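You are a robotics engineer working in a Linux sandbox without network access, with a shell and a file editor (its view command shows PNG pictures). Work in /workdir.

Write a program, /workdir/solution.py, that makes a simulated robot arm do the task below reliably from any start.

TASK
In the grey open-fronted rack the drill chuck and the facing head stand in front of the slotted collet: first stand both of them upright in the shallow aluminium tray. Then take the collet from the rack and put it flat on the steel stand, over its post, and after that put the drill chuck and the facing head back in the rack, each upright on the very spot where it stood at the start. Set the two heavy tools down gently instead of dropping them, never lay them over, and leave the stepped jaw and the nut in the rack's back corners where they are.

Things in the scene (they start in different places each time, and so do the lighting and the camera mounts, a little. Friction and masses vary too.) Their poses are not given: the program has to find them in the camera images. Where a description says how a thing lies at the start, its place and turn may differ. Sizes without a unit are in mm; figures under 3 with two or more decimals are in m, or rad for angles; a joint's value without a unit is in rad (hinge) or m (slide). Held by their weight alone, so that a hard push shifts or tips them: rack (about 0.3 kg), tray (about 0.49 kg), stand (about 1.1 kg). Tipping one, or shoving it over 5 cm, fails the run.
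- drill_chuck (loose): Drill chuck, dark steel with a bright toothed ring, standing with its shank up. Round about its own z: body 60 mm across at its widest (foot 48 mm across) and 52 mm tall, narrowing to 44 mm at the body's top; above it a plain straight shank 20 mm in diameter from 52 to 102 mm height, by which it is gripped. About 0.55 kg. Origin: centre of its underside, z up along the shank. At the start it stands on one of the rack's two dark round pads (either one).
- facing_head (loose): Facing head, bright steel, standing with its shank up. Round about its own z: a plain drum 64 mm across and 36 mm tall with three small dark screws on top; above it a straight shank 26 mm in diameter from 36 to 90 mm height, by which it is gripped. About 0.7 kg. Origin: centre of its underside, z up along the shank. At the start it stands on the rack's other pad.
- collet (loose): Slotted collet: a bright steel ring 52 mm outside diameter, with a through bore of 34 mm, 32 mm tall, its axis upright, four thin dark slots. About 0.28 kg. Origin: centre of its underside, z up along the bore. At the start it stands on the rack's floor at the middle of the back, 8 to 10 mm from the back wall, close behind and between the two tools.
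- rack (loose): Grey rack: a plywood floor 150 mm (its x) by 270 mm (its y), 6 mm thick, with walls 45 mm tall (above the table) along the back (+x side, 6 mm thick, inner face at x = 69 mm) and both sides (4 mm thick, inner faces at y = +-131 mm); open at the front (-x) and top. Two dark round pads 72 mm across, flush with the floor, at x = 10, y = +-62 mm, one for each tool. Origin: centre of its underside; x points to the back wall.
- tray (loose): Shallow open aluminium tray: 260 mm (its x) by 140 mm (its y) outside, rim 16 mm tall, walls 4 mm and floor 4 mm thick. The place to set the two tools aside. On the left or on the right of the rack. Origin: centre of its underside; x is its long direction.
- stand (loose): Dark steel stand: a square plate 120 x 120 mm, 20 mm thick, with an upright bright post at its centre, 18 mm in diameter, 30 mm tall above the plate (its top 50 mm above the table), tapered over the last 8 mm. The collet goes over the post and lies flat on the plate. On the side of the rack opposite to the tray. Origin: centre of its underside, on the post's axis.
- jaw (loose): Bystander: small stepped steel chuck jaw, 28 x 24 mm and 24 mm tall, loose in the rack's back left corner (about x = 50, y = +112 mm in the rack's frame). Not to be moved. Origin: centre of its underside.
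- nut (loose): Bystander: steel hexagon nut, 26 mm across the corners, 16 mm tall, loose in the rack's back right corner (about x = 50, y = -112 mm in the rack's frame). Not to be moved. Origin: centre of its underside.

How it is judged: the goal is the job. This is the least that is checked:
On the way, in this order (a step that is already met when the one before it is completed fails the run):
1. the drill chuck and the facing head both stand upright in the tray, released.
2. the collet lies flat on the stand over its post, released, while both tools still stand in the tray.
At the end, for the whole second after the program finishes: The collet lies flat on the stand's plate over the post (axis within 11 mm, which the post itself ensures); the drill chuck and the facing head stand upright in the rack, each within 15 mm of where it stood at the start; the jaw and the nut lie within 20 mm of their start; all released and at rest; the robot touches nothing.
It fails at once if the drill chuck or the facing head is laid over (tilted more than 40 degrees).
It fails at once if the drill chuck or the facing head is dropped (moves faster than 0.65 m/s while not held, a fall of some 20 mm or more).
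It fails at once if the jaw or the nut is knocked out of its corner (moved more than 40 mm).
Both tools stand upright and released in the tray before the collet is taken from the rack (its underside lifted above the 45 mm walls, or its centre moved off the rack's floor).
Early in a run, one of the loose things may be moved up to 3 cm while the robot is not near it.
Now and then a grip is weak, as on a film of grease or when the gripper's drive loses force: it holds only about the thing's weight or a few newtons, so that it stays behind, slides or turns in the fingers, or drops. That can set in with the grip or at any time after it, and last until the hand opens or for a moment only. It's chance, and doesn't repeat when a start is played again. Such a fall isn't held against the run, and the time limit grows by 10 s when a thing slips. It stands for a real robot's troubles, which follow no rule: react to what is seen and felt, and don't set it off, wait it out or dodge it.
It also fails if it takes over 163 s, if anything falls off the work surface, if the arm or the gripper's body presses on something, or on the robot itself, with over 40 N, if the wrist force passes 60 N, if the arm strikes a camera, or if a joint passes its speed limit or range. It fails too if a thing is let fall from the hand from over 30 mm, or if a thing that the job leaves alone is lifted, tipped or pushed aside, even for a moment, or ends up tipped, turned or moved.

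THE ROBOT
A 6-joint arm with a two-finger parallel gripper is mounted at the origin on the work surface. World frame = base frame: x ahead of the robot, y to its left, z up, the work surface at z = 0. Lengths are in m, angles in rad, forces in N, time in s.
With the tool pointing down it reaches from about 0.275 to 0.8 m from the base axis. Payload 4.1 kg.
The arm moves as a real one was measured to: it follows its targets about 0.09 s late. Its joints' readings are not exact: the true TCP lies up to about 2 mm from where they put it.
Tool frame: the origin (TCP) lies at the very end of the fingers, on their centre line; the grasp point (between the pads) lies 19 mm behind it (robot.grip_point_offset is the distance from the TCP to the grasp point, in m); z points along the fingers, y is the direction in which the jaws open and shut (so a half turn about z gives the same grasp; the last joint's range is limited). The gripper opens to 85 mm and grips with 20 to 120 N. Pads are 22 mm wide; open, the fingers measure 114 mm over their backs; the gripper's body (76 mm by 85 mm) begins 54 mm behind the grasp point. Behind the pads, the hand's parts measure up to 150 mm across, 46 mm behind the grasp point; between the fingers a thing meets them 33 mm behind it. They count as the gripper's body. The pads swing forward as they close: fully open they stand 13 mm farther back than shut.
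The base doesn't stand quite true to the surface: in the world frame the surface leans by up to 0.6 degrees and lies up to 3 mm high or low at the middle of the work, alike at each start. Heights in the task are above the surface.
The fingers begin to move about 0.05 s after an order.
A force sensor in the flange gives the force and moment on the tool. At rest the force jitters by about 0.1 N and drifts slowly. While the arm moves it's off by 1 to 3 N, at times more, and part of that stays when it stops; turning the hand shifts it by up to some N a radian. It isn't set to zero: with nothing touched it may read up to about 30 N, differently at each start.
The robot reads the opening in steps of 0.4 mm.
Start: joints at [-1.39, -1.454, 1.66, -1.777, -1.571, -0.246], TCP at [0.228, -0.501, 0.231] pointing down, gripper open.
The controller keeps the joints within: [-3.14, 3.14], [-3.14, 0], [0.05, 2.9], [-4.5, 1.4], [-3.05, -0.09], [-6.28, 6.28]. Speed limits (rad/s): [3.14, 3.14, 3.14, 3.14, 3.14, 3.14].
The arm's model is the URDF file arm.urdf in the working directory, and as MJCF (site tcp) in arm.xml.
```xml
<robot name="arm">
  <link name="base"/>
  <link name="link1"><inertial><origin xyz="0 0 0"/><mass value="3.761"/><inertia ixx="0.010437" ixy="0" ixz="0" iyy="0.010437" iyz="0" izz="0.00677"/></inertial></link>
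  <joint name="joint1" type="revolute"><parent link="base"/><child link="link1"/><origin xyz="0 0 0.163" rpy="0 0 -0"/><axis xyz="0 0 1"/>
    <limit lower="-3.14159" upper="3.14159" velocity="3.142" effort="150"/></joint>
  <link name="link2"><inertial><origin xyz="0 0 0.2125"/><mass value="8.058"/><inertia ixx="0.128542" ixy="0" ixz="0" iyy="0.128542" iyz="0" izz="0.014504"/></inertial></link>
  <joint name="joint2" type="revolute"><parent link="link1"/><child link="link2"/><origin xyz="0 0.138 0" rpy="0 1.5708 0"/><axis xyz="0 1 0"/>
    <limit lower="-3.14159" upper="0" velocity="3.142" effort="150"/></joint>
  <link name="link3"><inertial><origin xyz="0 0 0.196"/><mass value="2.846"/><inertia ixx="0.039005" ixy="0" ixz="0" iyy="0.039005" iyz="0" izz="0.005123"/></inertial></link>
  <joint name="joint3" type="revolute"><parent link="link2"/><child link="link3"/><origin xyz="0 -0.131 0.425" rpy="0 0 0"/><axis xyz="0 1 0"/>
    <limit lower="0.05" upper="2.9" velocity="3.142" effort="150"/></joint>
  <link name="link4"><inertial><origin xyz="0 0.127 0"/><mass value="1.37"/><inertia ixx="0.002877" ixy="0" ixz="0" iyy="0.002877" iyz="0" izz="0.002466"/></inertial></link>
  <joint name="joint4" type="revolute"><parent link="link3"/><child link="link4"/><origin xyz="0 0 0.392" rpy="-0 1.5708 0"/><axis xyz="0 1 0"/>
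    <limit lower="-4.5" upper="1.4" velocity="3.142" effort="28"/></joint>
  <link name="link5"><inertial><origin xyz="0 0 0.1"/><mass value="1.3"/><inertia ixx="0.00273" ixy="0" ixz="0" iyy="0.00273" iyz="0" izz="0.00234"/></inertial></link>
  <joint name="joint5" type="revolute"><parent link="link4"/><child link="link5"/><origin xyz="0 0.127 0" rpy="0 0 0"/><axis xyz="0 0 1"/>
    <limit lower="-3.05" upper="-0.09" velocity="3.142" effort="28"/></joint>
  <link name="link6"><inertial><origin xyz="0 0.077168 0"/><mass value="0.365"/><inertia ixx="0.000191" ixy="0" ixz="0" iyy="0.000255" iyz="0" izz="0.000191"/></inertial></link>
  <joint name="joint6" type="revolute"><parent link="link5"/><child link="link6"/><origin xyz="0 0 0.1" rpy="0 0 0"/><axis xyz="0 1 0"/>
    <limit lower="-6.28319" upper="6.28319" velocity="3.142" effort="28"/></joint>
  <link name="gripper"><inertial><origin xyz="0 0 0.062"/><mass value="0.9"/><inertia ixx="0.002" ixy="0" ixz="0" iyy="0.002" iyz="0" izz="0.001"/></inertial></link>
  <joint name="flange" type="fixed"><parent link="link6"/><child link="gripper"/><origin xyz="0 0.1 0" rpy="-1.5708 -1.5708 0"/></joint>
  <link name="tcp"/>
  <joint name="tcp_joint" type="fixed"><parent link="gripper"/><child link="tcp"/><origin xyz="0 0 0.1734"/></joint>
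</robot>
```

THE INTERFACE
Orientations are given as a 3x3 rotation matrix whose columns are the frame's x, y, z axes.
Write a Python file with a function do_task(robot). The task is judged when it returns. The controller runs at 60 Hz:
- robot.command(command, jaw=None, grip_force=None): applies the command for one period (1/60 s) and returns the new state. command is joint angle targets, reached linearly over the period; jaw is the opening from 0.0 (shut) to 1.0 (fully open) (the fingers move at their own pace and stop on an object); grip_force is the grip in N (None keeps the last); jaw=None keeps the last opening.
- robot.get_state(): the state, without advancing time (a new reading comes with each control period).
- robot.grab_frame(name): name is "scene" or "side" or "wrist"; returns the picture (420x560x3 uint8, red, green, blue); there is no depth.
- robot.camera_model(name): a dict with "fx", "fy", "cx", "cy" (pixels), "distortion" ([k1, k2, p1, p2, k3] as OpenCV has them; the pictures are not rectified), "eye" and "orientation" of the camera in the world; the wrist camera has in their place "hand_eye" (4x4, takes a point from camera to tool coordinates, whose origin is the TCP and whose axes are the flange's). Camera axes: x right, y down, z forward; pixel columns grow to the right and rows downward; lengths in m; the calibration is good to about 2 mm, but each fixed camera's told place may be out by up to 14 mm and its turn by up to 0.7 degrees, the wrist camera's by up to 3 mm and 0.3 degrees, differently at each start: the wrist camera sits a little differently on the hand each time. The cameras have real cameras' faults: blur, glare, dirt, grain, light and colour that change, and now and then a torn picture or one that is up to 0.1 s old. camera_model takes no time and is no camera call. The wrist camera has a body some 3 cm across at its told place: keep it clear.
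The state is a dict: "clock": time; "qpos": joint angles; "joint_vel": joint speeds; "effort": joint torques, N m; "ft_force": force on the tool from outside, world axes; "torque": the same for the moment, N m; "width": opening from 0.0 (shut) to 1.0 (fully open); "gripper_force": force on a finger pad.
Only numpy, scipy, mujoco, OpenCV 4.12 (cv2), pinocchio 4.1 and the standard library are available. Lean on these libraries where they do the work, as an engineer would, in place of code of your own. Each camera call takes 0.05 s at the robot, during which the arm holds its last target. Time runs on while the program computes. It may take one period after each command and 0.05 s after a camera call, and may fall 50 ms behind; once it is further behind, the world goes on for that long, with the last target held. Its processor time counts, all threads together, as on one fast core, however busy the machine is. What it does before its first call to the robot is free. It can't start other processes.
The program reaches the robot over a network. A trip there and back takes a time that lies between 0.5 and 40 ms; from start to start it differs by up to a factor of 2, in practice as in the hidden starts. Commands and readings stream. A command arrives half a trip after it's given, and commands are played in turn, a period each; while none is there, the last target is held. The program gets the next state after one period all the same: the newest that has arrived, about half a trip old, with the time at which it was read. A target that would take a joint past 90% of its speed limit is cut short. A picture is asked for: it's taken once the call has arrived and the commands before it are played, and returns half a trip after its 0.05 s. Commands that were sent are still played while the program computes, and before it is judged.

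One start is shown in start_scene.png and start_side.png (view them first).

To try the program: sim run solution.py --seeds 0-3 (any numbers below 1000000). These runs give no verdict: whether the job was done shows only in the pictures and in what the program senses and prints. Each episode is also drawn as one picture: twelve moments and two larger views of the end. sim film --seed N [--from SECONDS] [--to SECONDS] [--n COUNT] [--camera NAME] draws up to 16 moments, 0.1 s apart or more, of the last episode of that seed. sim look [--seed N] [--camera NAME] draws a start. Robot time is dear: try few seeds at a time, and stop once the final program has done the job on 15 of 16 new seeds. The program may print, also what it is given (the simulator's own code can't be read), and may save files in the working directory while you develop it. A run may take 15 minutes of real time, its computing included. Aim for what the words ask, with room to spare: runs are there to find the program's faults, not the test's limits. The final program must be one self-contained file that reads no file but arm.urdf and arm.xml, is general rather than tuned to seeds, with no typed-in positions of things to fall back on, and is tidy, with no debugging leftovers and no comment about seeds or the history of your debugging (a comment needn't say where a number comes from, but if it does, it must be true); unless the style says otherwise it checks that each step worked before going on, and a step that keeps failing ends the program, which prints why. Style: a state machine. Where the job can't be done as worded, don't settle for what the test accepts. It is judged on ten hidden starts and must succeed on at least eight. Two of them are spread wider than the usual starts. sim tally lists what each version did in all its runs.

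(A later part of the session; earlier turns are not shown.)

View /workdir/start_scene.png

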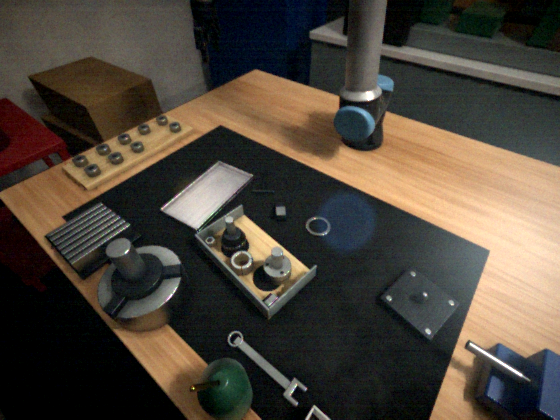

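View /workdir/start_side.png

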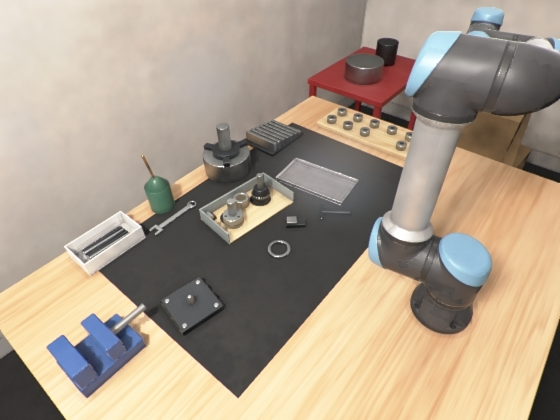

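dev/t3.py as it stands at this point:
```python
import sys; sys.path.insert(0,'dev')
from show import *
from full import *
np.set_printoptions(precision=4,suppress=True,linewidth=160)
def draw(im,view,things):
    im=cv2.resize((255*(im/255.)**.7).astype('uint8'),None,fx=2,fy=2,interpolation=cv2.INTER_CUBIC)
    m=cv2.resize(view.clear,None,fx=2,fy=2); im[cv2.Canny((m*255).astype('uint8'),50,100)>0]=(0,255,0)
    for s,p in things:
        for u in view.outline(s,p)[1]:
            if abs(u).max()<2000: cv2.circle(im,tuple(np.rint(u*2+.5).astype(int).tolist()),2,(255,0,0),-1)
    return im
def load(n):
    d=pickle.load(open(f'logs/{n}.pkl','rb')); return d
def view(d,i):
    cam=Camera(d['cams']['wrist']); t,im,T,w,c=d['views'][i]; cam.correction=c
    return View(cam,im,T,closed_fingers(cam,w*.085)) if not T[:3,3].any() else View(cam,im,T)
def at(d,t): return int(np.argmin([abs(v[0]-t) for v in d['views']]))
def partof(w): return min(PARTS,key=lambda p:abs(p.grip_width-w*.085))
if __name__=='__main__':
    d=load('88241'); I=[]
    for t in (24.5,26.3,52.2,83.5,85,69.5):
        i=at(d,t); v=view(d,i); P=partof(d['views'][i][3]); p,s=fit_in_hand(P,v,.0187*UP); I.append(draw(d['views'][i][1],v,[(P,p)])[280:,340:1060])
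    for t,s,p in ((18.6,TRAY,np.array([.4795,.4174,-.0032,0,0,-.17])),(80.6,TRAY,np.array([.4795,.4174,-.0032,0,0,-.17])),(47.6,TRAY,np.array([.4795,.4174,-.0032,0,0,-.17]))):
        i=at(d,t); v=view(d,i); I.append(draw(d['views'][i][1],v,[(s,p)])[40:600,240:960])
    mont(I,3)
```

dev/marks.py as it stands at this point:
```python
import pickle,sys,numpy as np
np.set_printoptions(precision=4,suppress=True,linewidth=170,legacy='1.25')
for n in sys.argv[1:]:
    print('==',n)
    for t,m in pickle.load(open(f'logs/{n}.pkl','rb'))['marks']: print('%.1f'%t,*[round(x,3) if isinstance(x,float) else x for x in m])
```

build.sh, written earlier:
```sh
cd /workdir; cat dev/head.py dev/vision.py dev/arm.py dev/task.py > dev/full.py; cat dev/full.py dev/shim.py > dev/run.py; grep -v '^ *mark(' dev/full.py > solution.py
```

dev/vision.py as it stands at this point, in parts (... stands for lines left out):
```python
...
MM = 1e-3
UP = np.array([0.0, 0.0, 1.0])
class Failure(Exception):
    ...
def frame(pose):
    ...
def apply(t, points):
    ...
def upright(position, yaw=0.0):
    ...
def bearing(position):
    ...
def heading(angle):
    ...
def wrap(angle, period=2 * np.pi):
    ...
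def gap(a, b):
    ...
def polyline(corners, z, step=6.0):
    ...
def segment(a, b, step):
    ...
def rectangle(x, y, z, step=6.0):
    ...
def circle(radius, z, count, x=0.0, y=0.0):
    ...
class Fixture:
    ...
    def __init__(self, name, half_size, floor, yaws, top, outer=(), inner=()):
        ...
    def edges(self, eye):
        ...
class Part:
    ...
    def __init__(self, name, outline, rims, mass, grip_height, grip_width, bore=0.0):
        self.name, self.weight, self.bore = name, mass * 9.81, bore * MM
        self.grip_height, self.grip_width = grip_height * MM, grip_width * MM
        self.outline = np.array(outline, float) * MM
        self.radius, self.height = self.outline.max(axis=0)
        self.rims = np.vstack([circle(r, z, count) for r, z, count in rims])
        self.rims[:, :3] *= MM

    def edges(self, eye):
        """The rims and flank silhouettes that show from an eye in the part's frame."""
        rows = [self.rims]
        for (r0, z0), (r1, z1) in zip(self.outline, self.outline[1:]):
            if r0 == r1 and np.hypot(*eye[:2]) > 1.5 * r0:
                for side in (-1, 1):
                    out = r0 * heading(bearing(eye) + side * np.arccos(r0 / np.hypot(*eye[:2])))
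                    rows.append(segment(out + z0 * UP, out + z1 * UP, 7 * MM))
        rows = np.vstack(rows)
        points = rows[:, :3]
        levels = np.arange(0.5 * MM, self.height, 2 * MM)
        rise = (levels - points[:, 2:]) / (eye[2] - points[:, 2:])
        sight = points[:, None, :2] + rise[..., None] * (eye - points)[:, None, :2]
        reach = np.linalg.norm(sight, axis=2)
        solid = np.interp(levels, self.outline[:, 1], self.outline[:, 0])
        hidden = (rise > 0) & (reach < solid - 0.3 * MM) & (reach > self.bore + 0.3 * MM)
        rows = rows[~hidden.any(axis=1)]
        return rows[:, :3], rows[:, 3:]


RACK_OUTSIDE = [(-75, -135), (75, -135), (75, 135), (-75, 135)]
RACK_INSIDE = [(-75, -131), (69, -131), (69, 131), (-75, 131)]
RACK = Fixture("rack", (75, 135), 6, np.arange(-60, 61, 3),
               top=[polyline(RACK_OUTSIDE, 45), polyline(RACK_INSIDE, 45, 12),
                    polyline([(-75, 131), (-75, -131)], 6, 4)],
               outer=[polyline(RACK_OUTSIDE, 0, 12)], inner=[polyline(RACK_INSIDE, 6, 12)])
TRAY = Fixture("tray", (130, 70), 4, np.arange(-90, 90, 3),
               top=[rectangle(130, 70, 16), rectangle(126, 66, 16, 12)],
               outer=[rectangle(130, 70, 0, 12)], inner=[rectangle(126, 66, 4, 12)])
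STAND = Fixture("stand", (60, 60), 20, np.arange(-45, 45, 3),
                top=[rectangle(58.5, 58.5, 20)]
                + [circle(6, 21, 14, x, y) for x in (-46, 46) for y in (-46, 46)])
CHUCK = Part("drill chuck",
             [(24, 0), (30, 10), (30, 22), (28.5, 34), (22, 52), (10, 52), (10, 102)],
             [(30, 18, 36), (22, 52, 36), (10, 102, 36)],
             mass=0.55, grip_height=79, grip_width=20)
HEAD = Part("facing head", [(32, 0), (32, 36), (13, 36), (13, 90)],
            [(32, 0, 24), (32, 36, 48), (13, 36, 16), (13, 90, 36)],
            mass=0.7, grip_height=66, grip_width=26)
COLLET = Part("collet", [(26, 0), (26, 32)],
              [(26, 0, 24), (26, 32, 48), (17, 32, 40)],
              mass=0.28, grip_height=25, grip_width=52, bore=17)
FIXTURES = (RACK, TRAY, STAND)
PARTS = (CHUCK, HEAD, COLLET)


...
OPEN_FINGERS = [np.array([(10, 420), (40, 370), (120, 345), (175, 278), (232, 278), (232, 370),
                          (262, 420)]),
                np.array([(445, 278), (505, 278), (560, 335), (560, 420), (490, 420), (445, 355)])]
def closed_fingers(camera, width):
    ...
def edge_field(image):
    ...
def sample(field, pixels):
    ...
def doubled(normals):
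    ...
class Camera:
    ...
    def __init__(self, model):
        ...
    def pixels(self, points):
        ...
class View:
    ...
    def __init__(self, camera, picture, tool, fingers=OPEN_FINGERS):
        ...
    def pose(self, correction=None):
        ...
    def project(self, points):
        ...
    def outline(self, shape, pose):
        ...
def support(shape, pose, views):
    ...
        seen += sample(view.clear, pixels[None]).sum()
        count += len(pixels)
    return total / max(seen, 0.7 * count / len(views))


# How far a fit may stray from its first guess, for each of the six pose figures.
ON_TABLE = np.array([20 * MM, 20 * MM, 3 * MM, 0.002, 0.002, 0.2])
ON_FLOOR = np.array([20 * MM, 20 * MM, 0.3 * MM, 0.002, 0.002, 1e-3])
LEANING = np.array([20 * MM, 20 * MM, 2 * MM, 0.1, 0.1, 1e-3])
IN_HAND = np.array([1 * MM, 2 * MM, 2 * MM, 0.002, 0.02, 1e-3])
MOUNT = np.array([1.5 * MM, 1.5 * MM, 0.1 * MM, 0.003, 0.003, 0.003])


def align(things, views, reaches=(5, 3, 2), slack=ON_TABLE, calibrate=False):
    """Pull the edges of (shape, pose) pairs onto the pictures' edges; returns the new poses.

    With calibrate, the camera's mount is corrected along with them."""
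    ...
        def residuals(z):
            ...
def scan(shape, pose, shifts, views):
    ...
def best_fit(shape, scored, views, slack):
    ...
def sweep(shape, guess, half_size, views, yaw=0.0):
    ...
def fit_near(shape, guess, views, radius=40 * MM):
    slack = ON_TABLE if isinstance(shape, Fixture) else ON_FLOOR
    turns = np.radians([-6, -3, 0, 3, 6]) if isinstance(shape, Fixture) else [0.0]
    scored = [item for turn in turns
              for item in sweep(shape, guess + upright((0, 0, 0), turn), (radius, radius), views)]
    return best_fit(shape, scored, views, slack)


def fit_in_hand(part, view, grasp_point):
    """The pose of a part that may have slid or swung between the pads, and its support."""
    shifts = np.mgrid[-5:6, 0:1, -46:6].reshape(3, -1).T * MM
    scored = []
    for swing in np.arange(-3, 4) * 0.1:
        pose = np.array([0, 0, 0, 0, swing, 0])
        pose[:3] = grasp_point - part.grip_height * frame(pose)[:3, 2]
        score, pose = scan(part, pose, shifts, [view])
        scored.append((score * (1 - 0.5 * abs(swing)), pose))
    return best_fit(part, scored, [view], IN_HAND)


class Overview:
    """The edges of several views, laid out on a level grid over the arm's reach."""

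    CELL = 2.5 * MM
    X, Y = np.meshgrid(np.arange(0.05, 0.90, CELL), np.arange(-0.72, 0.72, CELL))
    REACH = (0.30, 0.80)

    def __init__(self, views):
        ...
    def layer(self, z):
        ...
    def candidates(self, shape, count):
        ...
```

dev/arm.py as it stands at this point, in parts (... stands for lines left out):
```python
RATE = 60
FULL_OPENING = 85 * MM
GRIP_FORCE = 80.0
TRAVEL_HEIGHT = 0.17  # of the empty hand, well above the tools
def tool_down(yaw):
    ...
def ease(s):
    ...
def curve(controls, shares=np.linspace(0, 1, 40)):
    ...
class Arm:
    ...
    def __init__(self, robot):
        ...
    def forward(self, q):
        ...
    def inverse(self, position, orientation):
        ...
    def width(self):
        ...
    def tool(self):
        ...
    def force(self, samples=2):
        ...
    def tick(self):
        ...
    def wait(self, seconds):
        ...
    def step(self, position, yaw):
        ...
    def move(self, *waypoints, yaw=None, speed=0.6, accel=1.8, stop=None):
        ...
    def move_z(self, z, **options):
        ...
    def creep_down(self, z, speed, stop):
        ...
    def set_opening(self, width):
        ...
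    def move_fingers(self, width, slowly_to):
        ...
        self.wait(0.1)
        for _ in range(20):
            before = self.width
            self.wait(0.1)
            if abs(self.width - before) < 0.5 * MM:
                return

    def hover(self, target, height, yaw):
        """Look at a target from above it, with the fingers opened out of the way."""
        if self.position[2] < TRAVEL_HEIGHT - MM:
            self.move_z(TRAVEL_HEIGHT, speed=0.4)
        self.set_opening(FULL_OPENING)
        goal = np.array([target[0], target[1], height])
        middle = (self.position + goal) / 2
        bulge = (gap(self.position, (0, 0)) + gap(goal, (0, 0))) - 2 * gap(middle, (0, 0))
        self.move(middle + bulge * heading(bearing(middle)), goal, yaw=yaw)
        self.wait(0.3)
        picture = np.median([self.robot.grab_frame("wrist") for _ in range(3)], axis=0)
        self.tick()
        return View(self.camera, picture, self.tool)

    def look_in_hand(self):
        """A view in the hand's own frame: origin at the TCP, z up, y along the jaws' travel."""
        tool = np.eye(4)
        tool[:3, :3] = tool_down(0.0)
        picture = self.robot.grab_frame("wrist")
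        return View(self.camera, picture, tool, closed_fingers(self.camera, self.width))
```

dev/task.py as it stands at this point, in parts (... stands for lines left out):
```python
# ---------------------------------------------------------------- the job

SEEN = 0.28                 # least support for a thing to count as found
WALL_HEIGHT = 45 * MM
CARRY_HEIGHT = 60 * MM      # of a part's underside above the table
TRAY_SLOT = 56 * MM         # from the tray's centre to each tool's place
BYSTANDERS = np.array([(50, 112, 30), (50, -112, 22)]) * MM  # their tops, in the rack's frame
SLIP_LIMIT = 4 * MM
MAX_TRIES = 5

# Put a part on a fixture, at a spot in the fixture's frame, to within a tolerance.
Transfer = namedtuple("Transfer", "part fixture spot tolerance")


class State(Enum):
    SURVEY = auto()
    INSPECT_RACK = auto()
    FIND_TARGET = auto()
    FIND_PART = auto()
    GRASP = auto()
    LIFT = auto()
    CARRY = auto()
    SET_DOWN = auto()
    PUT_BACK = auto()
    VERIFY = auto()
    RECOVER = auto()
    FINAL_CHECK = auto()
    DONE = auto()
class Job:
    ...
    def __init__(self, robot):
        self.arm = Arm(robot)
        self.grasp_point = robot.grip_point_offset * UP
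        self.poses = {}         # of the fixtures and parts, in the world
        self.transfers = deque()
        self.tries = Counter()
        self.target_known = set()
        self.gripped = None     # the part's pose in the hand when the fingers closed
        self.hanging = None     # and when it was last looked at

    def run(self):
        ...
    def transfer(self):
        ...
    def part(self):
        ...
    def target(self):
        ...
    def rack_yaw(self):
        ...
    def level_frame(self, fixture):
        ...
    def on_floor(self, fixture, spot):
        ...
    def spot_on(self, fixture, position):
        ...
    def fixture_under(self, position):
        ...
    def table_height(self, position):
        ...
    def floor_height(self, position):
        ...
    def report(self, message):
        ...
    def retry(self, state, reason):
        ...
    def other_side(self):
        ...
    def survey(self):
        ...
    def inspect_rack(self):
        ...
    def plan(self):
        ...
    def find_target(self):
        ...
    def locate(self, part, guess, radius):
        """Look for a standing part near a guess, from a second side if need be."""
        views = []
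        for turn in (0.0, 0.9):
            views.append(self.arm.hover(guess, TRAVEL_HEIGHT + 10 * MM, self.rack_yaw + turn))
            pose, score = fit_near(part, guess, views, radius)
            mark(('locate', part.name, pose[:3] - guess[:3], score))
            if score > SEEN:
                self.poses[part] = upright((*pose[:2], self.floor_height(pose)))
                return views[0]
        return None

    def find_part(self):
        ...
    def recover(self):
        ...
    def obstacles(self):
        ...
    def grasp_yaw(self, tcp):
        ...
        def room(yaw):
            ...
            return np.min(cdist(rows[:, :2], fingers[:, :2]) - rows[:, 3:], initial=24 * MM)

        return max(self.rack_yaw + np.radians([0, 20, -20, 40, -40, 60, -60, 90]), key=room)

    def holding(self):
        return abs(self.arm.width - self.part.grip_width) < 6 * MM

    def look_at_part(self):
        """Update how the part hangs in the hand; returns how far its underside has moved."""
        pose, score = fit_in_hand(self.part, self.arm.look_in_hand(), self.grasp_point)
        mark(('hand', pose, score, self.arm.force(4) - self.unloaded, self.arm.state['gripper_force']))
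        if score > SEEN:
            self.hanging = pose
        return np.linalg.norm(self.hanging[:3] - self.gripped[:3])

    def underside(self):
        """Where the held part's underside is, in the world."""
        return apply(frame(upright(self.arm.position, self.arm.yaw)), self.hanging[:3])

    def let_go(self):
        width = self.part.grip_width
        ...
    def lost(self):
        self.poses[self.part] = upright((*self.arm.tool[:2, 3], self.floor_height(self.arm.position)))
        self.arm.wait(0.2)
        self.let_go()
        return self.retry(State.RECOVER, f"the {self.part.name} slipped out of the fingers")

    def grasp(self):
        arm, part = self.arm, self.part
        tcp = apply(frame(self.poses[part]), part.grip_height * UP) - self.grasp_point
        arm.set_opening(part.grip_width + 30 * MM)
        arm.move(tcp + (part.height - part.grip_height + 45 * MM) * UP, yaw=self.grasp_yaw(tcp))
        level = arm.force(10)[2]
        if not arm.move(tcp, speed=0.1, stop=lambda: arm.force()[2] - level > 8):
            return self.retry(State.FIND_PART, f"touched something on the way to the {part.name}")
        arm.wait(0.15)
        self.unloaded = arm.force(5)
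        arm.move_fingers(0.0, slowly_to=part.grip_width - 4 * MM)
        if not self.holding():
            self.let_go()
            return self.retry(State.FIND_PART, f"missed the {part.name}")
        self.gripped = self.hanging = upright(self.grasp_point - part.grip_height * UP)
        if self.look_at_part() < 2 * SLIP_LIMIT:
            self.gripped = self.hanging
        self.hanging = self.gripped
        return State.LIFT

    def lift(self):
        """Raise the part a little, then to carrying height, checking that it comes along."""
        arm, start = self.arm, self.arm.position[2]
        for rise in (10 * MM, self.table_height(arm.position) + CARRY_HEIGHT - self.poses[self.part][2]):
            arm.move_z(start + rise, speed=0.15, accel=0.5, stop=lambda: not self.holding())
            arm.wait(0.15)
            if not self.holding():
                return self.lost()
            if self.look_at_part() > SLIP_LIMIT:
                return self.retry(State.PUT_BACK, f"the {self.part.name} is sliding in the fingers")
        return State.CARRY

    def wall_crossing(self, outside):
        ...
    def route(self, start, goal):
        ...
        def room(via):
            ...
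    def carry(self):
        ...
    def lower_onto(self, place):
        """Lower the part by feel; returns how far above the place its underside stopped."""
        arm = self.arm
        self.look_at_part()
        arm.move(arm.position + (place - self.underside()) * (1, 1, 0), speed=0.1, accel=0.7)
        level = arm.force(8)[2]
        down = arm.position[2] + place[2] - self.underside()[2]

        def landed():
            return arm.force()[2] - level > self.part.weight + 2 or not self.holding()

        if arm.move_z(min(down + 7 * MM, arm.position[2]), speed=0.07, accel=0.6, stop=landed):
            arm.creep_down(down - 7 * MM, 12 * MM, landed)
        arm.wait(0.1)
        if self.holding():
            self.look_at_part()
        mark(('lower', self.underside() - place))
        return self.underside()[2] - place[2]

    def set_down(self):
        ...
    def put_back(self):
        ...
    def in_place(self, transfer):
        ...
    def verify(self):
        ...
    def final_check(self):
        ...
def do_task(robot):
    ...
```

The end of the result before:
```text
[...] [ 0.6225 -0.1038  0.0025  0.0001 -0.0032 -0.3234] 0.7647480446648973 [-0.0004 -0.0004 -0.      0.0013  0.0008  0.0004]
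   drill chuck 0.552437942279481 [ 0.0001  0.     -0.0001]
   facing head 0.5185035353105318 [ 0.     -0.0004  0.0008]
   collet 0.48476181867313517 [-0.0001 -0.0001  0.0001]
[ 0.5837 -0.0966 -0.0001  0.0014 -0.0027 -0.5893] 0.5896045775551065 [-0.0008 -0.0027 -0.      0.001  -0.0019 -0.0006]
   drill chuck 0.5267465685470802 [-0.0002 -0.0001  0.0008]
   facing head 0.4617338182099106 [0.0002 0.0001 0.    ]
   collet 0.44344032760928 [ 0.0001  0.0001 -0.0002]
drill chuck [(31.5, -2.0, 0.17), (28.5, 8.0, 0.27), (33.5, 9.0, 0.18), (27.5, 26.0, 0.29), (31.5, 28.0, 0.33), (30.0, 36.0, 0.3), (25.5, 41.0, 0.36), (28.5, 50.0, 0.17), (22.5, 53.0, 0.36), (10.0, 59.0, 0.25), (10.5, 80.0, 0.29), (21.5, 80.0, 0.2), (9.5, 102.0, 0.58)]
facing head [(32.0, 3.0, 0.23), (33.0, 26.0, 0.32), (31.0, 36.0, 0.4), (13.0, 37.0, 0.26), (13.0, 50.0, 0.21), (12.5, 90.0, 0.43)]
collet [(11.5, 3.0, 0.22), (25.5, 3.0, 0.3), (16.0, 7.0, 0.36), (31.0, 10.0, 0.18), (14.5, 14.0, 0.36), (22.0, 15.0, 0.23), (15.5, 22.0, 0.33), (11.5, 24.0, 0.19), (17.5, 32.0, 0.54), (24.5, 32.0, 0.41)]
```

```bash
cd /workdir; python3 - <<'E'
s=open('dev/vision.py').read()
s=s.replace('''[(24, 0), (30, 10), (30, 22), (28.5, 34), (22, 52), (10, 52), (10, 102)],
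             [(30, 18, 36), (22, 52, 36), (10, 102, 36)],''','''[(24, 0), (28.5, 8), (30, 20), (30, 30), (22, 52), (10, 52), (10, 102)],
             [(28.5, 8, 24), (31, 28, 24), (22, 52, 36), (9.5, 102, 40)],''')
s=s.replace("[(32, 0, 24), (32, 36, 48), (13, 36, 16), (13, 90, 36)]","[(32, 1, 24), (31.2, 36, 48), (13, 36, 16), (12.5, 90, 40)]")
s=s.replace("[(26, 0, 24), (26, 32, 48), (17, 32, 40)]","[(26, 1, 24), (25, 32, 48), (17.5, 32, 40)]")
a=s.index("        points = rows[:, :3]\n        levels"); b=s.index("RACK_OUTSIDE =")
s=s[:a]+'''        _, blocked = self.pierce(eye, rows[:, :3], margin=0.3 * MM)
        rows = rows[~(blocked & (self.levels > rows[:, 2:3])).any(axis=1)]
        return rows[:, :3], rows[:, 3:]

    def pierce(self, eye, points, margin=0.0):
        """Where the sight lines to points cross each level of the part, and if inside it."""
        share = (self.levels - points[:, 2:]) / (eye[2] - points[:, 2:])
        crossings = points[:, None] + share[..., None] * (eye - points)[:, None]
        reach = np.linalg.norm(crossings[..., :2], axis=2)
        solid = np.interp(self.levels, self.outline[:, 1], self.outline[:, 0])
        return crossings, (reach < solid - margin) & (reach > self.bore + margin)


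'''+s[b:]
s=s.replace("        self.rims = np.vstack","        self.levels = np.arange(self.height - 0.5 * MM, 0, -MM)\n        self.rims = np.vstack")
a=s.index("def fit_in_hand"); b=s.index("class Overview")
s=s[:a]+'''class Imprint:
    """The edges a part showed when it was gripped, pinned to its surface to follow it by."""

    def __init__(self, part, view, grasp_point):
        self.part, self.grasp_point = part, grasp_point
        self.pose = upright(grasp_point - part.grip_height * UP)
        to_part = np.linalg.inv(frame(self.pose)) @ view.pose()
        strength = np.linalg.norm(view.field, axis=2)
        u, v = np.mgrid[150:520:3, 160:415].reshape(2, -1)
        u, v = (w[strength[v, u] > 0.25] for w in (u, v))
        angle = np.arctan2(view.field[v, u, 1], view.field[v, u, 0]) / 2
        level = (np.abs(np.sin(angle)) > 0.5) & (strength[v, u] >= np.maximum(
            strength[v - 1, u], strength[v + 1, u]))
        u, v, angle = u[level], v[level], angle[level]
        rays = np.c_[(np.c_[u, v] - view.camera.centre) / view.camera.focal, np.ones(len(u))]
        crossings, inside = part.pierce(to_part[:3, 3], apply(to_part, 0.3 * rays), -0.5 * MM)
        hit = inside.any(axis=1)
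        self.points = crossings[hit, inside[hit].argmax(axis=1)]
        self.tangents = np.c_[-np.sin(angle), np.cos(angle), 0 * angle][hit] @ to_part[:3, :3].T

    def edges(self, eye):
        return self.points, self.tangents

    def follow(self, view):
        """The part's pose now that it may have slid or swung between the pads; None if unclear."""
        if len(self.points) < 20:
            return None
        mark(('imprint', len(self.points), support(self, self.pose, [view])))
        if support(self, self.pose, [view]) > 0.3:
            return self.pose
        scored = []
        for swing in np.arange(-4, 5) * 0.06:
            pose = np.array([0, 0, 0, 0, swing, 0])
            axis = frame(pose)[:3, 2]
            pose[:3] = self.grasp_point - self.part.grip_height * axis
            score, pose = scan(self, pose, np.outer(np.arange(-45, 5, 0.5) * MM, axis), [view])
            scored.append((score * (1 - abs(swing)), pose))
        score, pose = max(scored, key=lambda item: item[0])
        mark(('follow', score / len(self.points), pose - self.pose))
        return pose if score > 0.15 * len(self.points) else None


'''+s[b:]
s=s.replace("IN_HAND = np.array([1 * MM, 2 * MM, 2 * MM, 0.002, 0.02, 1e-3])\n","")
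s=s.replace("ON_FLOOR = np.array([20 * MM, 20 * MM, 0.3 * MM","ON_FLOOR = np.array([20 * MM, 20 * MM, 0.5 * MM")
open('dev/vision.py','w').write(s)
E
sh dev/build.sh; cat > dev/t5.py <<'E'
from t3 import *
import full
full.mark=lambda m: print('    ',m[0],*[np.round(x,3) for x in m[1:]],end='')
I=[]
for n in sys.argv[1:]:
    d=load(n); imp=None; last=None
    for i,v in enumerate(d['views']):
        if v[2][:3,3].any(): imp=None; continue
        V=view(d,i)
        if imp is None:
            imp=Imprint(partof(v[3]),V,.0187*UP); print('\n',imp.part.name,v[0],end=''); I.append(draw(v[1],V,[(imp,imp.pose)])[280:,340:1060])
        else: imp.follow(V)
mont(I[:9],3)
E
cd dev; python3 t5.py 88241 39361
```

View /workdir/dev/m.png

```text

 facing head 22.9833     imprint 361 0.502     imprint 361 0.515     imprint 361 0.478     imprint 361 0.486     imprint 361 0.503     imprint 361 0.499
 facing head 40.4417     imprint 381 0.501     imprint 381 0.504     imprint 381 0.475     imprint 381 0.458
 drill chuck 52.1833     imprint 389 0.377     imprint 389 0.336     imprint 389 0.268     follow 0.268 [0. 0. 0. 0. 0. 0.]     imprint 389 0.273     follow 0.273 [0. 0. 0. 0. 0. 0.]
 collet 68.05     imprint 429 0.471     imprint 429 0.353     imprint 429 0.396     imprint 429 0.421
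 drill chuck 83.4917     imprint 271 0.368     imprint 271 0.344     imprint 271 0.347     imprint 271 0.369
 drill chuck 91.775     imprint 245 0.378     imprint 245 0.379     imprint 245 0.368     imprint 245 0.383
 drill chuck 100.0417     imprint 267 0.376     imprint 267 0.372     imprint 267 0.374     imprint 267 0.377
 drill chuck 108.3083     imprint 260 0.363     imprint 260 0.351     imprint 260 0.362     imprint 260 0.361
 drill chuck 116.5917     imprint 251 0.379     imprint 251 0.384
 facing head 24.4083     imprint 587 0.517     imprint 587 0.468     imprint 587 0.496     imprint 587 0.49
 drill chuck 37.95     imprint 426 0.506     imprint 426 0.405     imprint 426 0.359     imprint 426 0.402
 collet 54.7583     imprint 515 0.569     imprint 515 0.483     imprint 515 0.447     imprint 515 0.491
 drill chuck 68.3667     imprint 441 0.499     imprint 441 0.446     imprint 441 0.286     follow 0.286 [0. 0. 0. 0. 0. 0.]     imprint 441 0.371
 facing head 82.425     imprint 687 0.523     imprint 687 0.52     imprint 687 0.438     imprint 687 0.441
```

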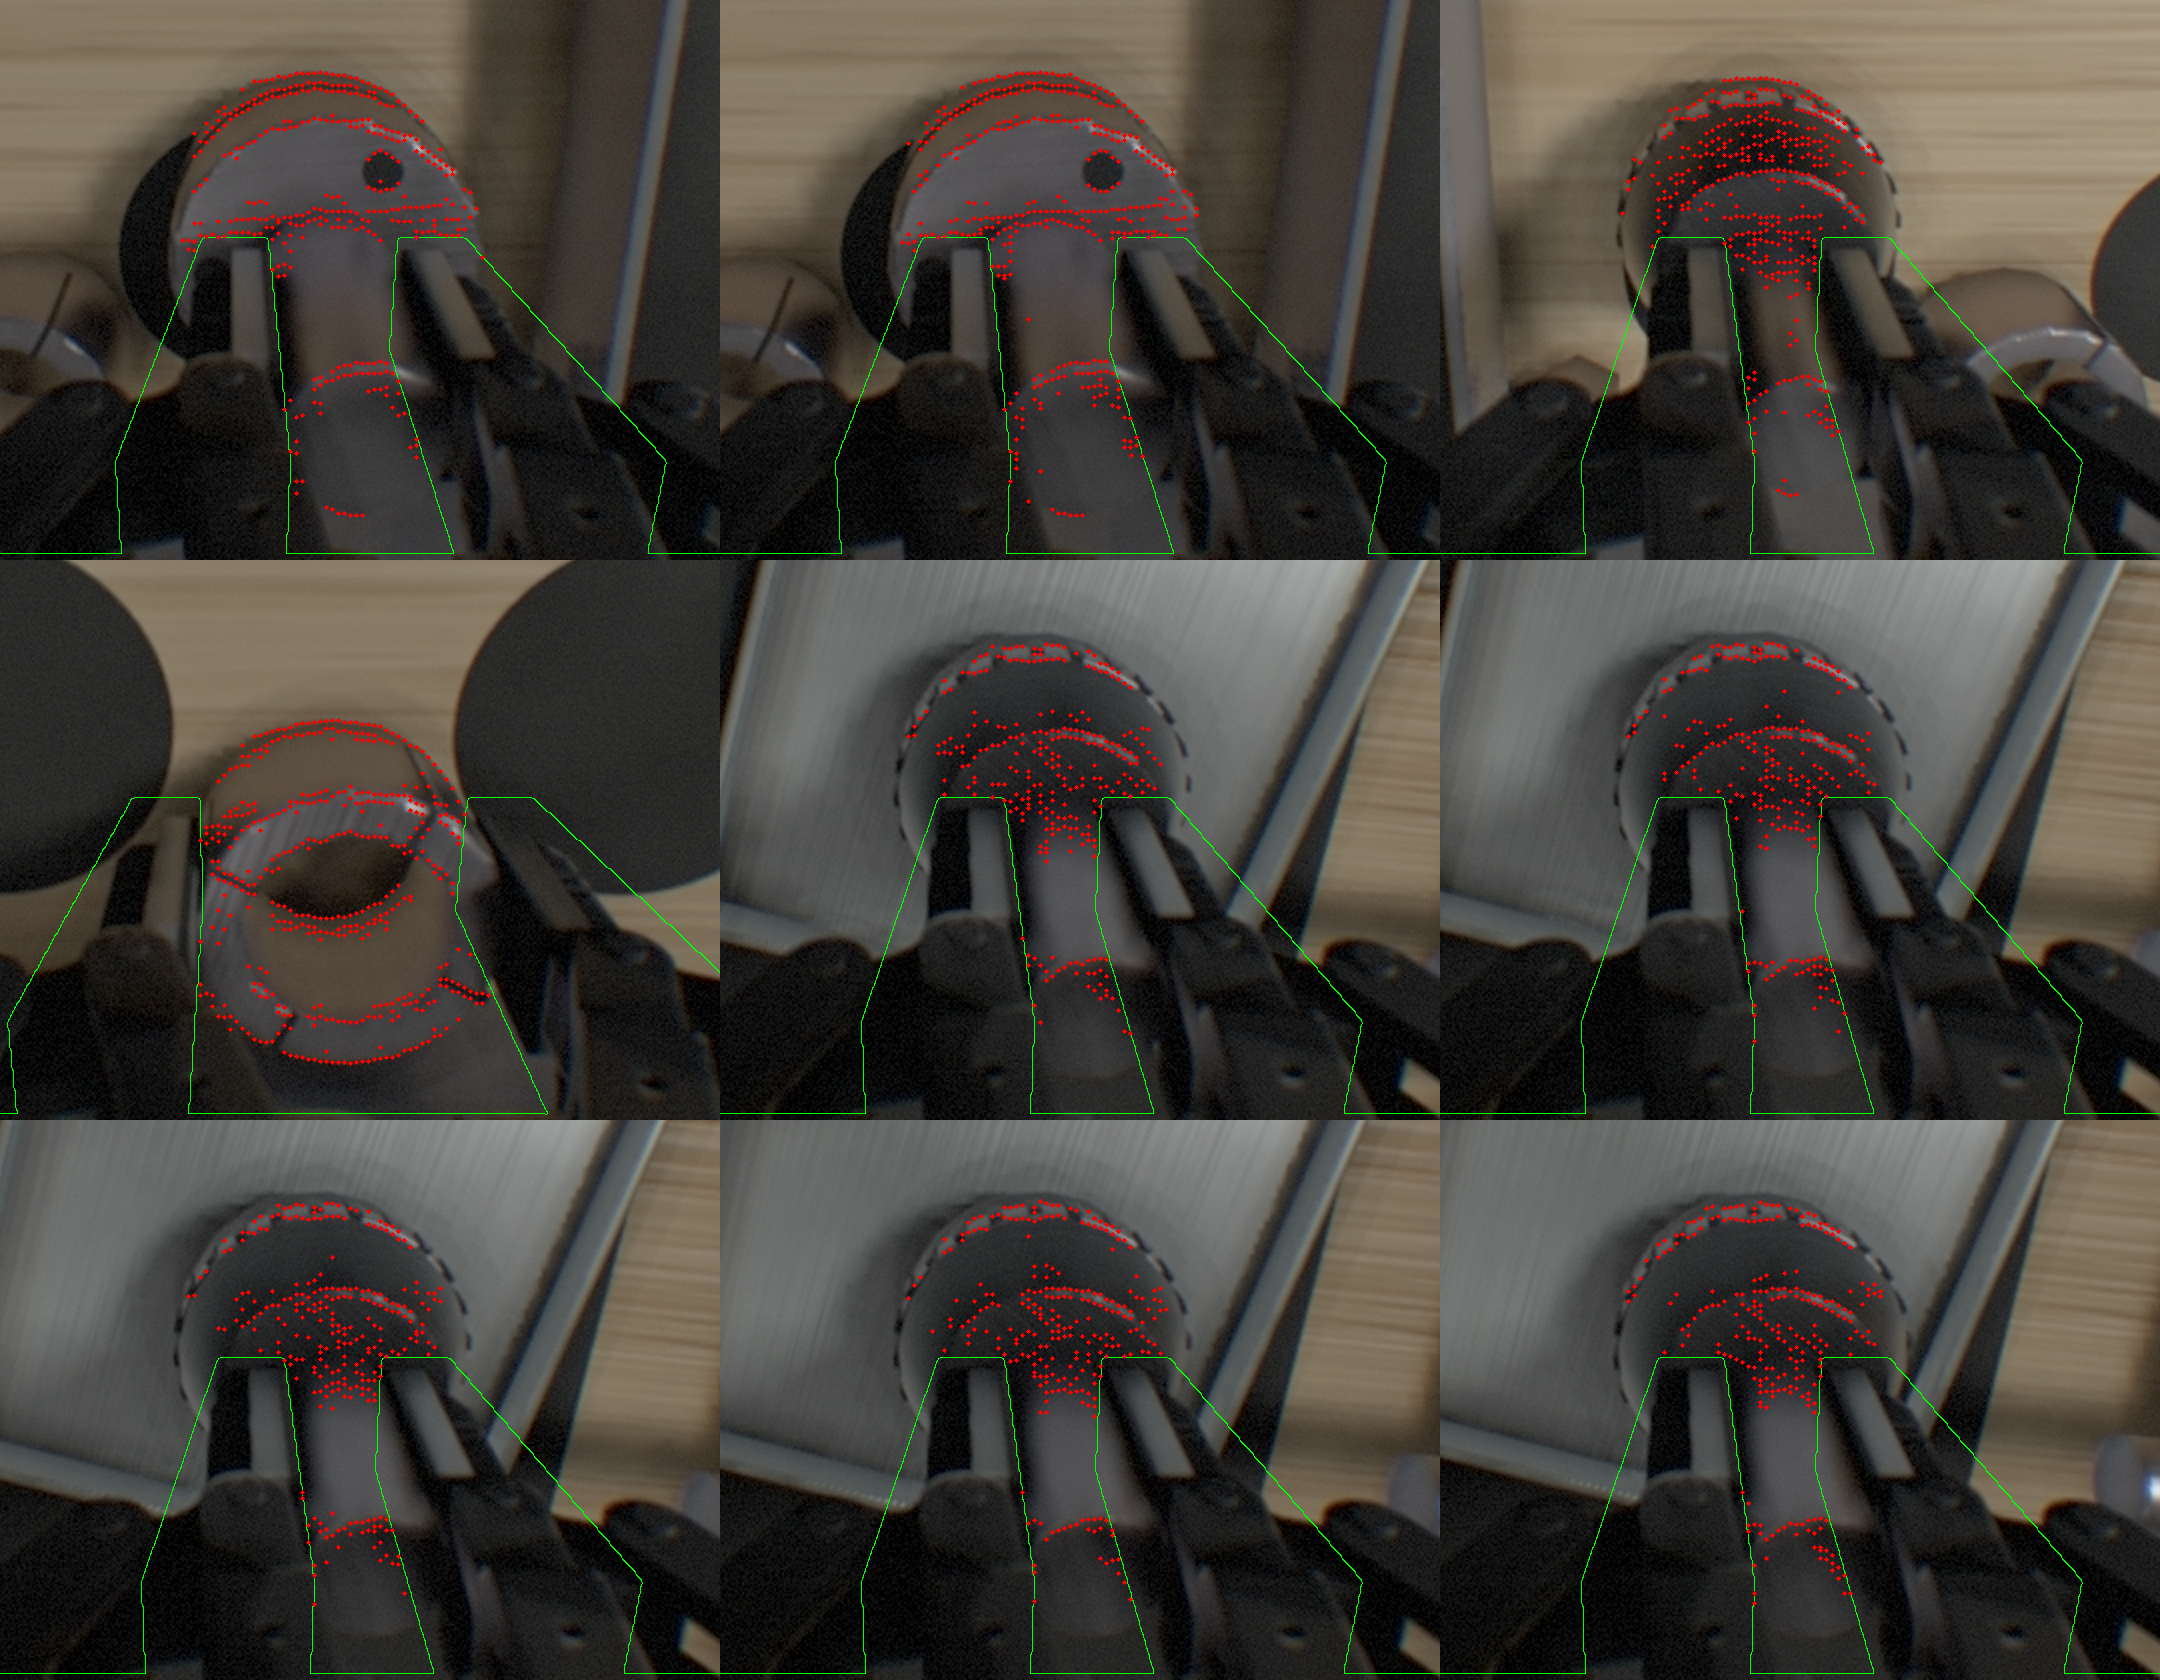

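```bash
cd /workdir; python3 - <<'E'
s=open('dev/vision.py').read()
a=s.index("        mark(('imprint'"); b=s.index("        scored = []\n        for swing")
s=s[:a]+s[b:]
s=s.replace("        mark(('follow', score / len(self.points), pose - self.pose))\n","        mark(('follow', score / len(self.points), (pose - self.pose)[[0, 2, 4]]))\n")
open('dev/vision.py','w').write(s)

s=open('dev/arm.py').read()
s=s.replace('''        picture = np.median([self.robot.grab_frame("wrist") for _ in range(3)], axis=0)
        self.tick()
        return View(self.camera, picture, self.tool)
''','''        return View(self.camera, self.picture(3), self.tool)
''')
s=s.replace('''    def hover(self''','''    def picture(self, frames):
        """The median of some wrist pictures, which rids them of grain and torn frames."""
        pictures = [self.robot.grab_frame("wrist") for _ in range(frames)]
        self.tick()
        return np.median(pictures, axis=0)

    def hover(self''')
s=s.replace("def look_in_hand(self):","def look_in_hand(self, frames):").replace('''        picture = self.robot.grab_frame("wrist")
        return View(self.camera, picture, tool,''','''        return View(self.camera, self.picture(frames), tool,''')
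open('dev/arm.py','w').write(s)

s=open('dev/task.py').read()
s=s.replace('''        self.gripped = None     # the part's pose in the hand when the fingers closed
        self.hanging = None     # and when it was last looked at
''','''        self.end_state = []
        self.imprint = None     # of the held part
        self.hanging = None     # its pose in the hand when it was last looked at
        self.unloaded = 0.0     # the upward force read just before it was gripped
''')
a=s.index("    def look_at_part"); b=s.index("    def underside")
s=s[:a]+'''    def has_slipped(self):
        """Look how the part hangs in the hand; a change has to show in a second look too."""
        for frames in (1, 3):
            pose = self.imprint.follow(self.arm.look_in_hand(frames))
            mark(('force', self.arm.force(4)[2] - self.unloaded, self.arm.state['gripper_force']))
            if pose is not None and np.linalg.norm(pose[:3] - self.hanging[:3]) < SLIP_LIMIT:
                return False
        if pose is None:
            return self.unloaded - self.arm.force(5)[2] < self.part.weight / 2
        self.hanging = pose
        return True

'''+s[b:]
a=s.index("        self.gripped = self.hanging = upright"); b=s.index("        return State.LIFT")
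s=s[:a]+'''        self.imprint = Imprint(part, arm.look_in_hand(3), self.grasp_point)
        self.hanging = self.imprint.pose
'''+s[b:]
s=s.replace("self.unloaded = arm.force(5)","self.unloaded = arm.force(5)[2]").replace("if self.look_at_part() > SLIP_LIMIT:","if self.has_slipped():").replace("self.look_at_part()","self.has_slipped()")
s=s.replace("SLIP_LIMIT = 4","SLIP_LIMIT = 3")
s=s.replace('''        self.let_go()
        self.poses[self.part] = upright(self.target)''','''        if np.allclose(self.hanging, self.imprint.pose):
            self.poses[self.transfer.fixture][2] += height + 0.7 * MM
        self.let_go()
        self.poses[self.part] = upright(self.target)''')
s=s.replace('''            views.append(self.arm.hover(guess, TRAVEL_HEIGHT + 10 * MM, self.rack_yaw + turn))
''','''            yaw = self.rack_yaw + turn
            views.append(self.arm.hover(guess[:3] + 25 * MM * heading(yaw), 0.18, yaw))
''')
s=s.replace("        mark(('lower', self.underside() - place))","        mark(('lower', self.underside() - place, arm.force(3)[2] - level, self.poses[self.transfer.fixture][:3]))")
open('dev/task.py','w').write(s)
E
cat > dev/go.sh <<'E'
cd /workdir; sh dev/build.sh; sim run dev/run.py --seeds $1 > o.txt; grep -v "drawn\|printed" o.txt; awk '/^seed.*ran|^seed.*:/{s=$2} /LOG/{print s,$2}' o.txt >> dev/index.txt
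E
sh dev/go.sh 5-8;  python3 dev/marks.py $(grep LOG o.txt | awk '{print $2}') | grep -v "force\|follow.*\[ *-*0\. *-*0\. *-*0\.\]"
```

```text
seed 5: ran (91.91 s, 5.24 s of it while the program computed)
  peaks (forces smoothed over 0.04 s; joint_speed as a share of its limit): {'wrist_N': 12.07, 'joint_speed': 0.68}
    [ 30.3 s] the facing head is in its place on the tray, 0.4 mm off
    [ 42.9 s] the drill chuck is in its place on the tray, 0.5 mm off
    [ 60.9 s] the collet is in its place on the stand, 0.3 mm off
    [ 75.0 s] the drill chuck is in its place on the rack, 0.4 mm off
    [ 87.1 s] the facing head is in its place on the rack, 0.3 mm off
    [ 90.5 s] done
    LOG 88241
seed 6: ran (89.35 s, 5.39 s of it while the program computed)
  peaks (forces smoothed over 0.04 s; joint_speed as a share of its limit): {'wrist_N': 15.95, 'joint_speed': 0.68}
    [ 31.8 s] the drill chuck is in its place on the tray, 0.5 mm off
    [ 45.0 s] the facing head is in its place on the tray, 0.3 mm off
    [ 59.0 s] the collet is in its place on the stand, 0.3 mm off
    [ 72.8 s] the facing head is in its place on the rack, 0.7 mm off
    [ 85.5 s] the drill chuck is in its place on the rack, 0.4 mm off
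    [ 87.9 s] done
    LOG 21566
seed 7: ran (89.15 s, 5.46 s of it while the program computed)
  peaks (forces smoothed over 0.04 s; joint_speed as a share of its limit): {'wrist_N': 13.56, 'joint_speed': 0.69}
    [ 32.2 s] the facing head is in its place on the tray, 0.3 mm off
    [ 45.1 s] the drill chuck is in its place on the tray, 0.3 mm off
    [ 59.4 s] the collet is in its place on the stand, 0.5 mm off
    [ 72.6 s] the drill chuck is in its place on the rack, 0.5 mm off
    [ 85.1 s] the facing head is in its place on the rack, 0.2 mm off
    [ 87.7 s] done
    LOG 09749
seed 8: ran (106.2 s, 6.02 s of it while the program computed)
  peaks (forces smoothed over 0.04 s; joint_speed as a share of its limit): {'wrist_N': 14.47, 'joint_speed': 0.68}
    [ 30.7 s] the drill chuck is in its place on the tray, 0.5 mm off
    [ 43.8 s] the facing head is in its place on the tray, 0.9 mm off
    [ 55.5 s] the collet slipped out of the fingers
    [ 74.7 s] the collet is in its place on the stand, 0.5 mm off
    [ 89.4 s] the facing head is in its place on the rack, 0.5 mm off
    [101.8 s] the drill chuck is in its place on the rack, 0.4 mm off
    [104.8 s] done
    LOG 67794
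4 run
== 88241
7.5 survey ((array([ 0.6116,  0.1429,  0.0024,  0.0007, -0.0018,  0.1061]), 0.7364405570295958), (array([ 0.475 ,  0.4177, -0.0006, -0.0005, -0.0006, -0.1625]), 0.5395562776542503), (array([ 0.4392, -0.4079, -0.0024, -0.001 , -0.0004, -0.2654]), 0.6625383630862085))
15.6 inspect 0.621 [0.5368338374749911, 0.5340125207290487, 0.503150132878456]
15.6 plan [('facing head', (-0.056, 0.0)), ('drill chuck', (0.056, 0.0)), ('collet', (0.0, 0.0)), ('drill chuck', array([-0.0167, -0.066 ])), ('facing head', array([-0.0054,  0.0729]))] [0.0331 0.0033] [-0.0014  0.0012  0.     -0.0002 -0.0001  0.0005]
18.5 target tray [ 0.0047 -0.0004 -0.0031 -0.0004 -0.0016 -0.0096] 0.662
20.1 locate facing head [ 0.0007  0.0002 -0.    ] 0.414
28.3 lower [0.     0.     0.0052] 16.135 [0.4797 0.4172 0.0036]
30.3 locate facing head [ 0.0003  0.0003 -0.    ] 0.379
32.1 locate drill chuck [ 0.0002 -0.0001  0.0001] 0.565
40.9 lower [0.     0.     0.0008] 12.529 [0.4797 0.4172 0.0036]
42.9 locate drill chuck [ 0.0003 -0.0004  0.0001] 0.441
46.1 target stand [ 0.0009 -0.0016 -0.0012  0.0001  0.0002  0.0025] 0.714
48.7 locate collet [ 0.0006  0.0004 -0.0001] 0.393
48.7 rack [ 0.0001  0.0002 -0.0004 -0.0001 -0.0013 -0.0001] 0.784
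58.8 lower [0.     0.     0.0004] 14.732 [ 0.4402 -0.4095 -0.0025]
60.9 locate collet [-0.0002 -0.0002 -0.0002] 0.655
64.1 locate drill chuck [-0.0001  0.0001  0.    ] 0.43
73.0 lower [ 0.      0.     -0.0004] 15.604 [0.6141 0.142  0.0041]
75.0 locate drill chuck [ 0.0003 -0.0003  0.    ] 0.556
76.7 locate facing head [-0.0001  0.     -0.    ] 0.369
85.2 lower [0.     0.     0.0012] 16.895 [0.6141 0.142  0.0041]
87.1 locate facing head [-0.0002 -0.0002 -0.0001] 0.408
88.3 locate drill chuck [ 0.0001 -0.0001  0.    ] 0.557
90.5 locate collet [-0.0001 -0.     -0.0002] 0.65
== 21566
7.6 survey ((array([ 0.5397, -0.0778,  0.0019,  0.0001, -0.0013,  0.0996]), 0.6065018657328802), (array([ 0.4047,  0.2667,  0.0008, -0.0002, -0.0023, -0.0589]), 0.5793408404198418), (array([ 0.4835, -0.3239, -0.0007, -0.0001, -0.001 ,  0.3551]), 0.6337619975691939))
16.1 inspect 0.624 [0.48891654811923285, 0.4513265557288281, 0.5497877691212838]
16.1 plan [('drill chuck', (-0.056, 0.0)), ('facing head', (0.056, 0.0)), ('collet', (0.0, 0.0)), ('facing head', array([-0.0133, -0.0581])), ('drill chuck', array([-0.0063,  0.06  ]))] [ 0.0329 -0.0025] [-0.0016 -0.0005  0.      0.0017  0.0012  0.0009]
19.3 target tray [-0.0008 -0.0014  0.0011 -0.0002 -0.0007 -0.0025] 0.738
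21.0 locate drill chuck [0.0003 0.0004 0.0004] 0.528
29.9 lower [0.     0.     0.0002] 23.49 [0.4039 0.2653 0.0046]
31.8 locate drill chuck [ 0.0003 -0.0004  0.0002] 0.476
33.8 locate facing head [-0.0004  0.0002 -0.0001] 0.473
43.1 lower [0.    0.    0.001] 18.381 [0.4039 0.2653 0.0046]
45.0 locate facing head [-0.     -0.0003  0.0001] 0.362
47.4 target stand [-0.0016  0.0004 -0.      0.0002 -0.0007  0.002 ] 0.712
49.0 locate collet [ 0.0005  0.0002 -0.0003] 0.532
49.0 rack [ 0.0005 -0.     -0.0003 -0.0001 -0.0006 -0.0002] 0.717
56.9 lower [0.    0.    0.001] 14.597 [ 0.4819 -0.3235  0.001 ]
59.0 locate collet [ 0.     -0.0003 -0.0003] 0.694
61.4 locate facing head [-0.     -0.      0.0001] 0.384
70.8 lower [ 0.      0.     -0.0002] 19.138 [ 0.5383 -0.0784  0.0046]
72.8 locate facing head [ 0.0007 -0.0001 -0.0001] 0.481
74.7 locate drill chuck [0.0001 0.0001 0.0002] 0.496
83.5 lower [0.     0.     0.0008] 18.055 [ 0.5383 -0.0784  0.0046]
85.5 locate drill chuck [-0.     -0.0004  0.0003] 0.527
86.6 locate facing head [ 0.     -0.0001 -0.0002] 0.491
87.9 locate collet [-0.     -0.     -0.0003] 0.683
== 09749
7.5 survey ((array([ 0.5873, -0.0358,  0.0008, -0.0005, -0.0009, -0.014 ]), 0.65594271895731), (array([ 0.4254, -0.332 , -0.0004,  0.0017, -0.0007,  0.1358]), 0.5919406258642597), (array([ 0.48  ,  0.2487,  0.0006,  0.0003, -0.0008, -0.2136]), 0.6865422967827992))
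16.0 inspect 0.731 [0.5315973680555882, 0.5066383793385746, 0.6259437091799452]
16.0 plan [('facing head', (-0.056, 0.0)), ('drill chuck', (0.056, 0.0)), ('collet', (0.0, 0.0)), ('drill chuck', array([-0.0255,  0.0623])), ('facing head', array([-0.0082, -0.0704]))] [0.0336 0.0009] [ 0.0002 -0.0003  0.      0.0033 -0.0002 -0.0002]
19.7 target tray [-0.0008  0.0009 -0.0012 -0.0002 -0.0002  0.0012] 0.699
21.3 locate facing head [ 0.0001  0.0001 -0.0004] 0.535
30.2 lower [0.     0.     0.0002] 20.783 [ 0.4245 -0.3311 -0.0005]
32.2 locate facing head [-0.0002 -0.0002 -0.0001] 0.409
34.0 locate drill chuck [ 0.001   0.0007 -0.0002] 0.547
43.1 lower [ 0.      0.     -0.0004] 15.876 [ 0.4245 -0.3311 -0.0005]
45.1 locate drill chuck [-0.     -0.0003 -0.0001] 0.491
47.5 target stand [-0.0018 -0.0011  0.0001 -0.0003 -0.0006  0.0008] 0.792
49.1 locate collet [ 0.0005 -0.0002 -0.0004] 0.597
49.1 rack [ 0.0004 -0.0002 -0.0004 -0.     -0.0003 -0.0017] 0.791
57.3 lower [0.     0.     0.0012] 17.079 [0.4782 0.2476 0.0026]
59.4 locate collet [ 0.0001 -0.0005 -0.0004] 0.707
61.7 locate drill chuck [-0.0001 -0.0001 -0.    ] 0.507
70.7 lower [ 0.      0.     -0.0002] 16.453 [ 0.5852 -0.0361  0.003 ]
72.6 locate drill chuck [ 0.0004 -0.0003 -0.0002] 0.543
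74.5 locate facing head [ 0. -0. -0.] 0.425
83.2 lower [0. 0. 0.] 16.943 [ 0.5852 -0.0361  0.003 ]
85.1 locate facing head [-0.     -0.0002 -0.0004] 0.523
86.4 locate drill chuck [-0.0001  0.0001 -0.0002] 0.544
87.7 locate collet [-0.0001  0.0001 -0.0004] 0.694
== 67794
7.5 survey ((array([ 0.5483,  0.0909,  0.0038, -0.0019, -0.0016, -0.1162]), 0.7272784957519572), (array([ 0.5251,  0.4408,  0.    ,  0.0007, -0.0005, -0.0495]), 0.5817983774798875), (array([ 0.4229, -0.3637, -0.0024, -0.0009, -0.0002, -0.2436]), 0.7062924634485933))
15.6 inspect 0.711 [0.6056855770154514, 0.5714167968766082, 0.5759388318736334]
15.6 plan [('drill chuck', (-0.056, 0.0)), ('facing head', (0.056, 0.0)), ('collet', (0.0, 0.0)), ('facing head', array([ 0.0104, -0.0614])), ('drill chuck', array([-0.0156,  0.068 ]))] [ 0.033  -0.0012] [ 0.0008 -0.0011 -0.      0.0017 -0.0025 -0.0012]
18.8 target tray [ 0.0027  0.002  -0.0021 -0.0002  0.001  -0.0009] 0.673
20.4 locate drill chuck [0.0005 0.0005 0.    ] 0.573
28.8 lower [0.     0.     0.0048] 14.069 [0.5278 0.4429 0.0049]
30.7 locate drill chuck [-0.0002 -0.0004  0.0003] 0.458
32.5 locate facing head [ 0.0002 -0.0002 -0.0004] 0.614
41.9 lower [0.     0.     0.0008] 15.026 [0.5278 0.4429 0.0049]
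43.8 locate facing head [ 0.0006 -0.0006  0.    ] 0.445
47.0 target stand [-0.0012  0.0011 -0.0012  0.0001 -0.      0.003 ] 0.776
49.2 locate collet [ 0.0004 -0.     -0.0003] 0.578
49.2 rack [ 0.0004  0.0001 -0.0003  0.0003 -0.0003  0.0005] 0.811
53.7 follow 0.401 [ 0.     -0.0005  0.    ]
58.5 recover [ 0.5893  0.0842  0.0058  0.0271 -0.0316  0.    ] [0.5805 0.0844 0.0079 0.     0.     0.    ] 0.587
61.1 target stand [-0.0001  0.0003  0.0004  0.0006 -0.      0.0006] 0.748
63.2 locate collet [-0.0011 -0.0011 -0.0003] 0.603
63.2 rack [ 0.0007  0.0001 -0.0003  0.0004 -0.0003  0.0005] 0.778
72.6 lower [0.     0.     0.0008] 18.043 [ 0.4216 -0.3622 -0.0016]
74.7 locate collet [-0.     -0.0005 -0.0002] 0.722
77.9 locate facing head [-0.0002 -0.      0.    ] 0.439
87.4 lower [ 0.      0.     -0.0004] 19.348 [0.5477 0.0897 0.0037]
89.4 locate facing head [-0.0001 -0.0005 -0.0004] 0.61
91.3 locate drill chuck [-0.0001  0.      0.0003] 0.464
99.9 lower [0.     0.     0.0008] 18.684 [0.5477 0.0897 0.0037]
101.8 locate drill chuck [ 0.0001 -0.0004 -0.0001] 0.595
103.0 locate facing head [ 0.     -0.     -0.0003] 0.6
104.8 locate collet [ 0.      0.     -0.0003] 0.728
```

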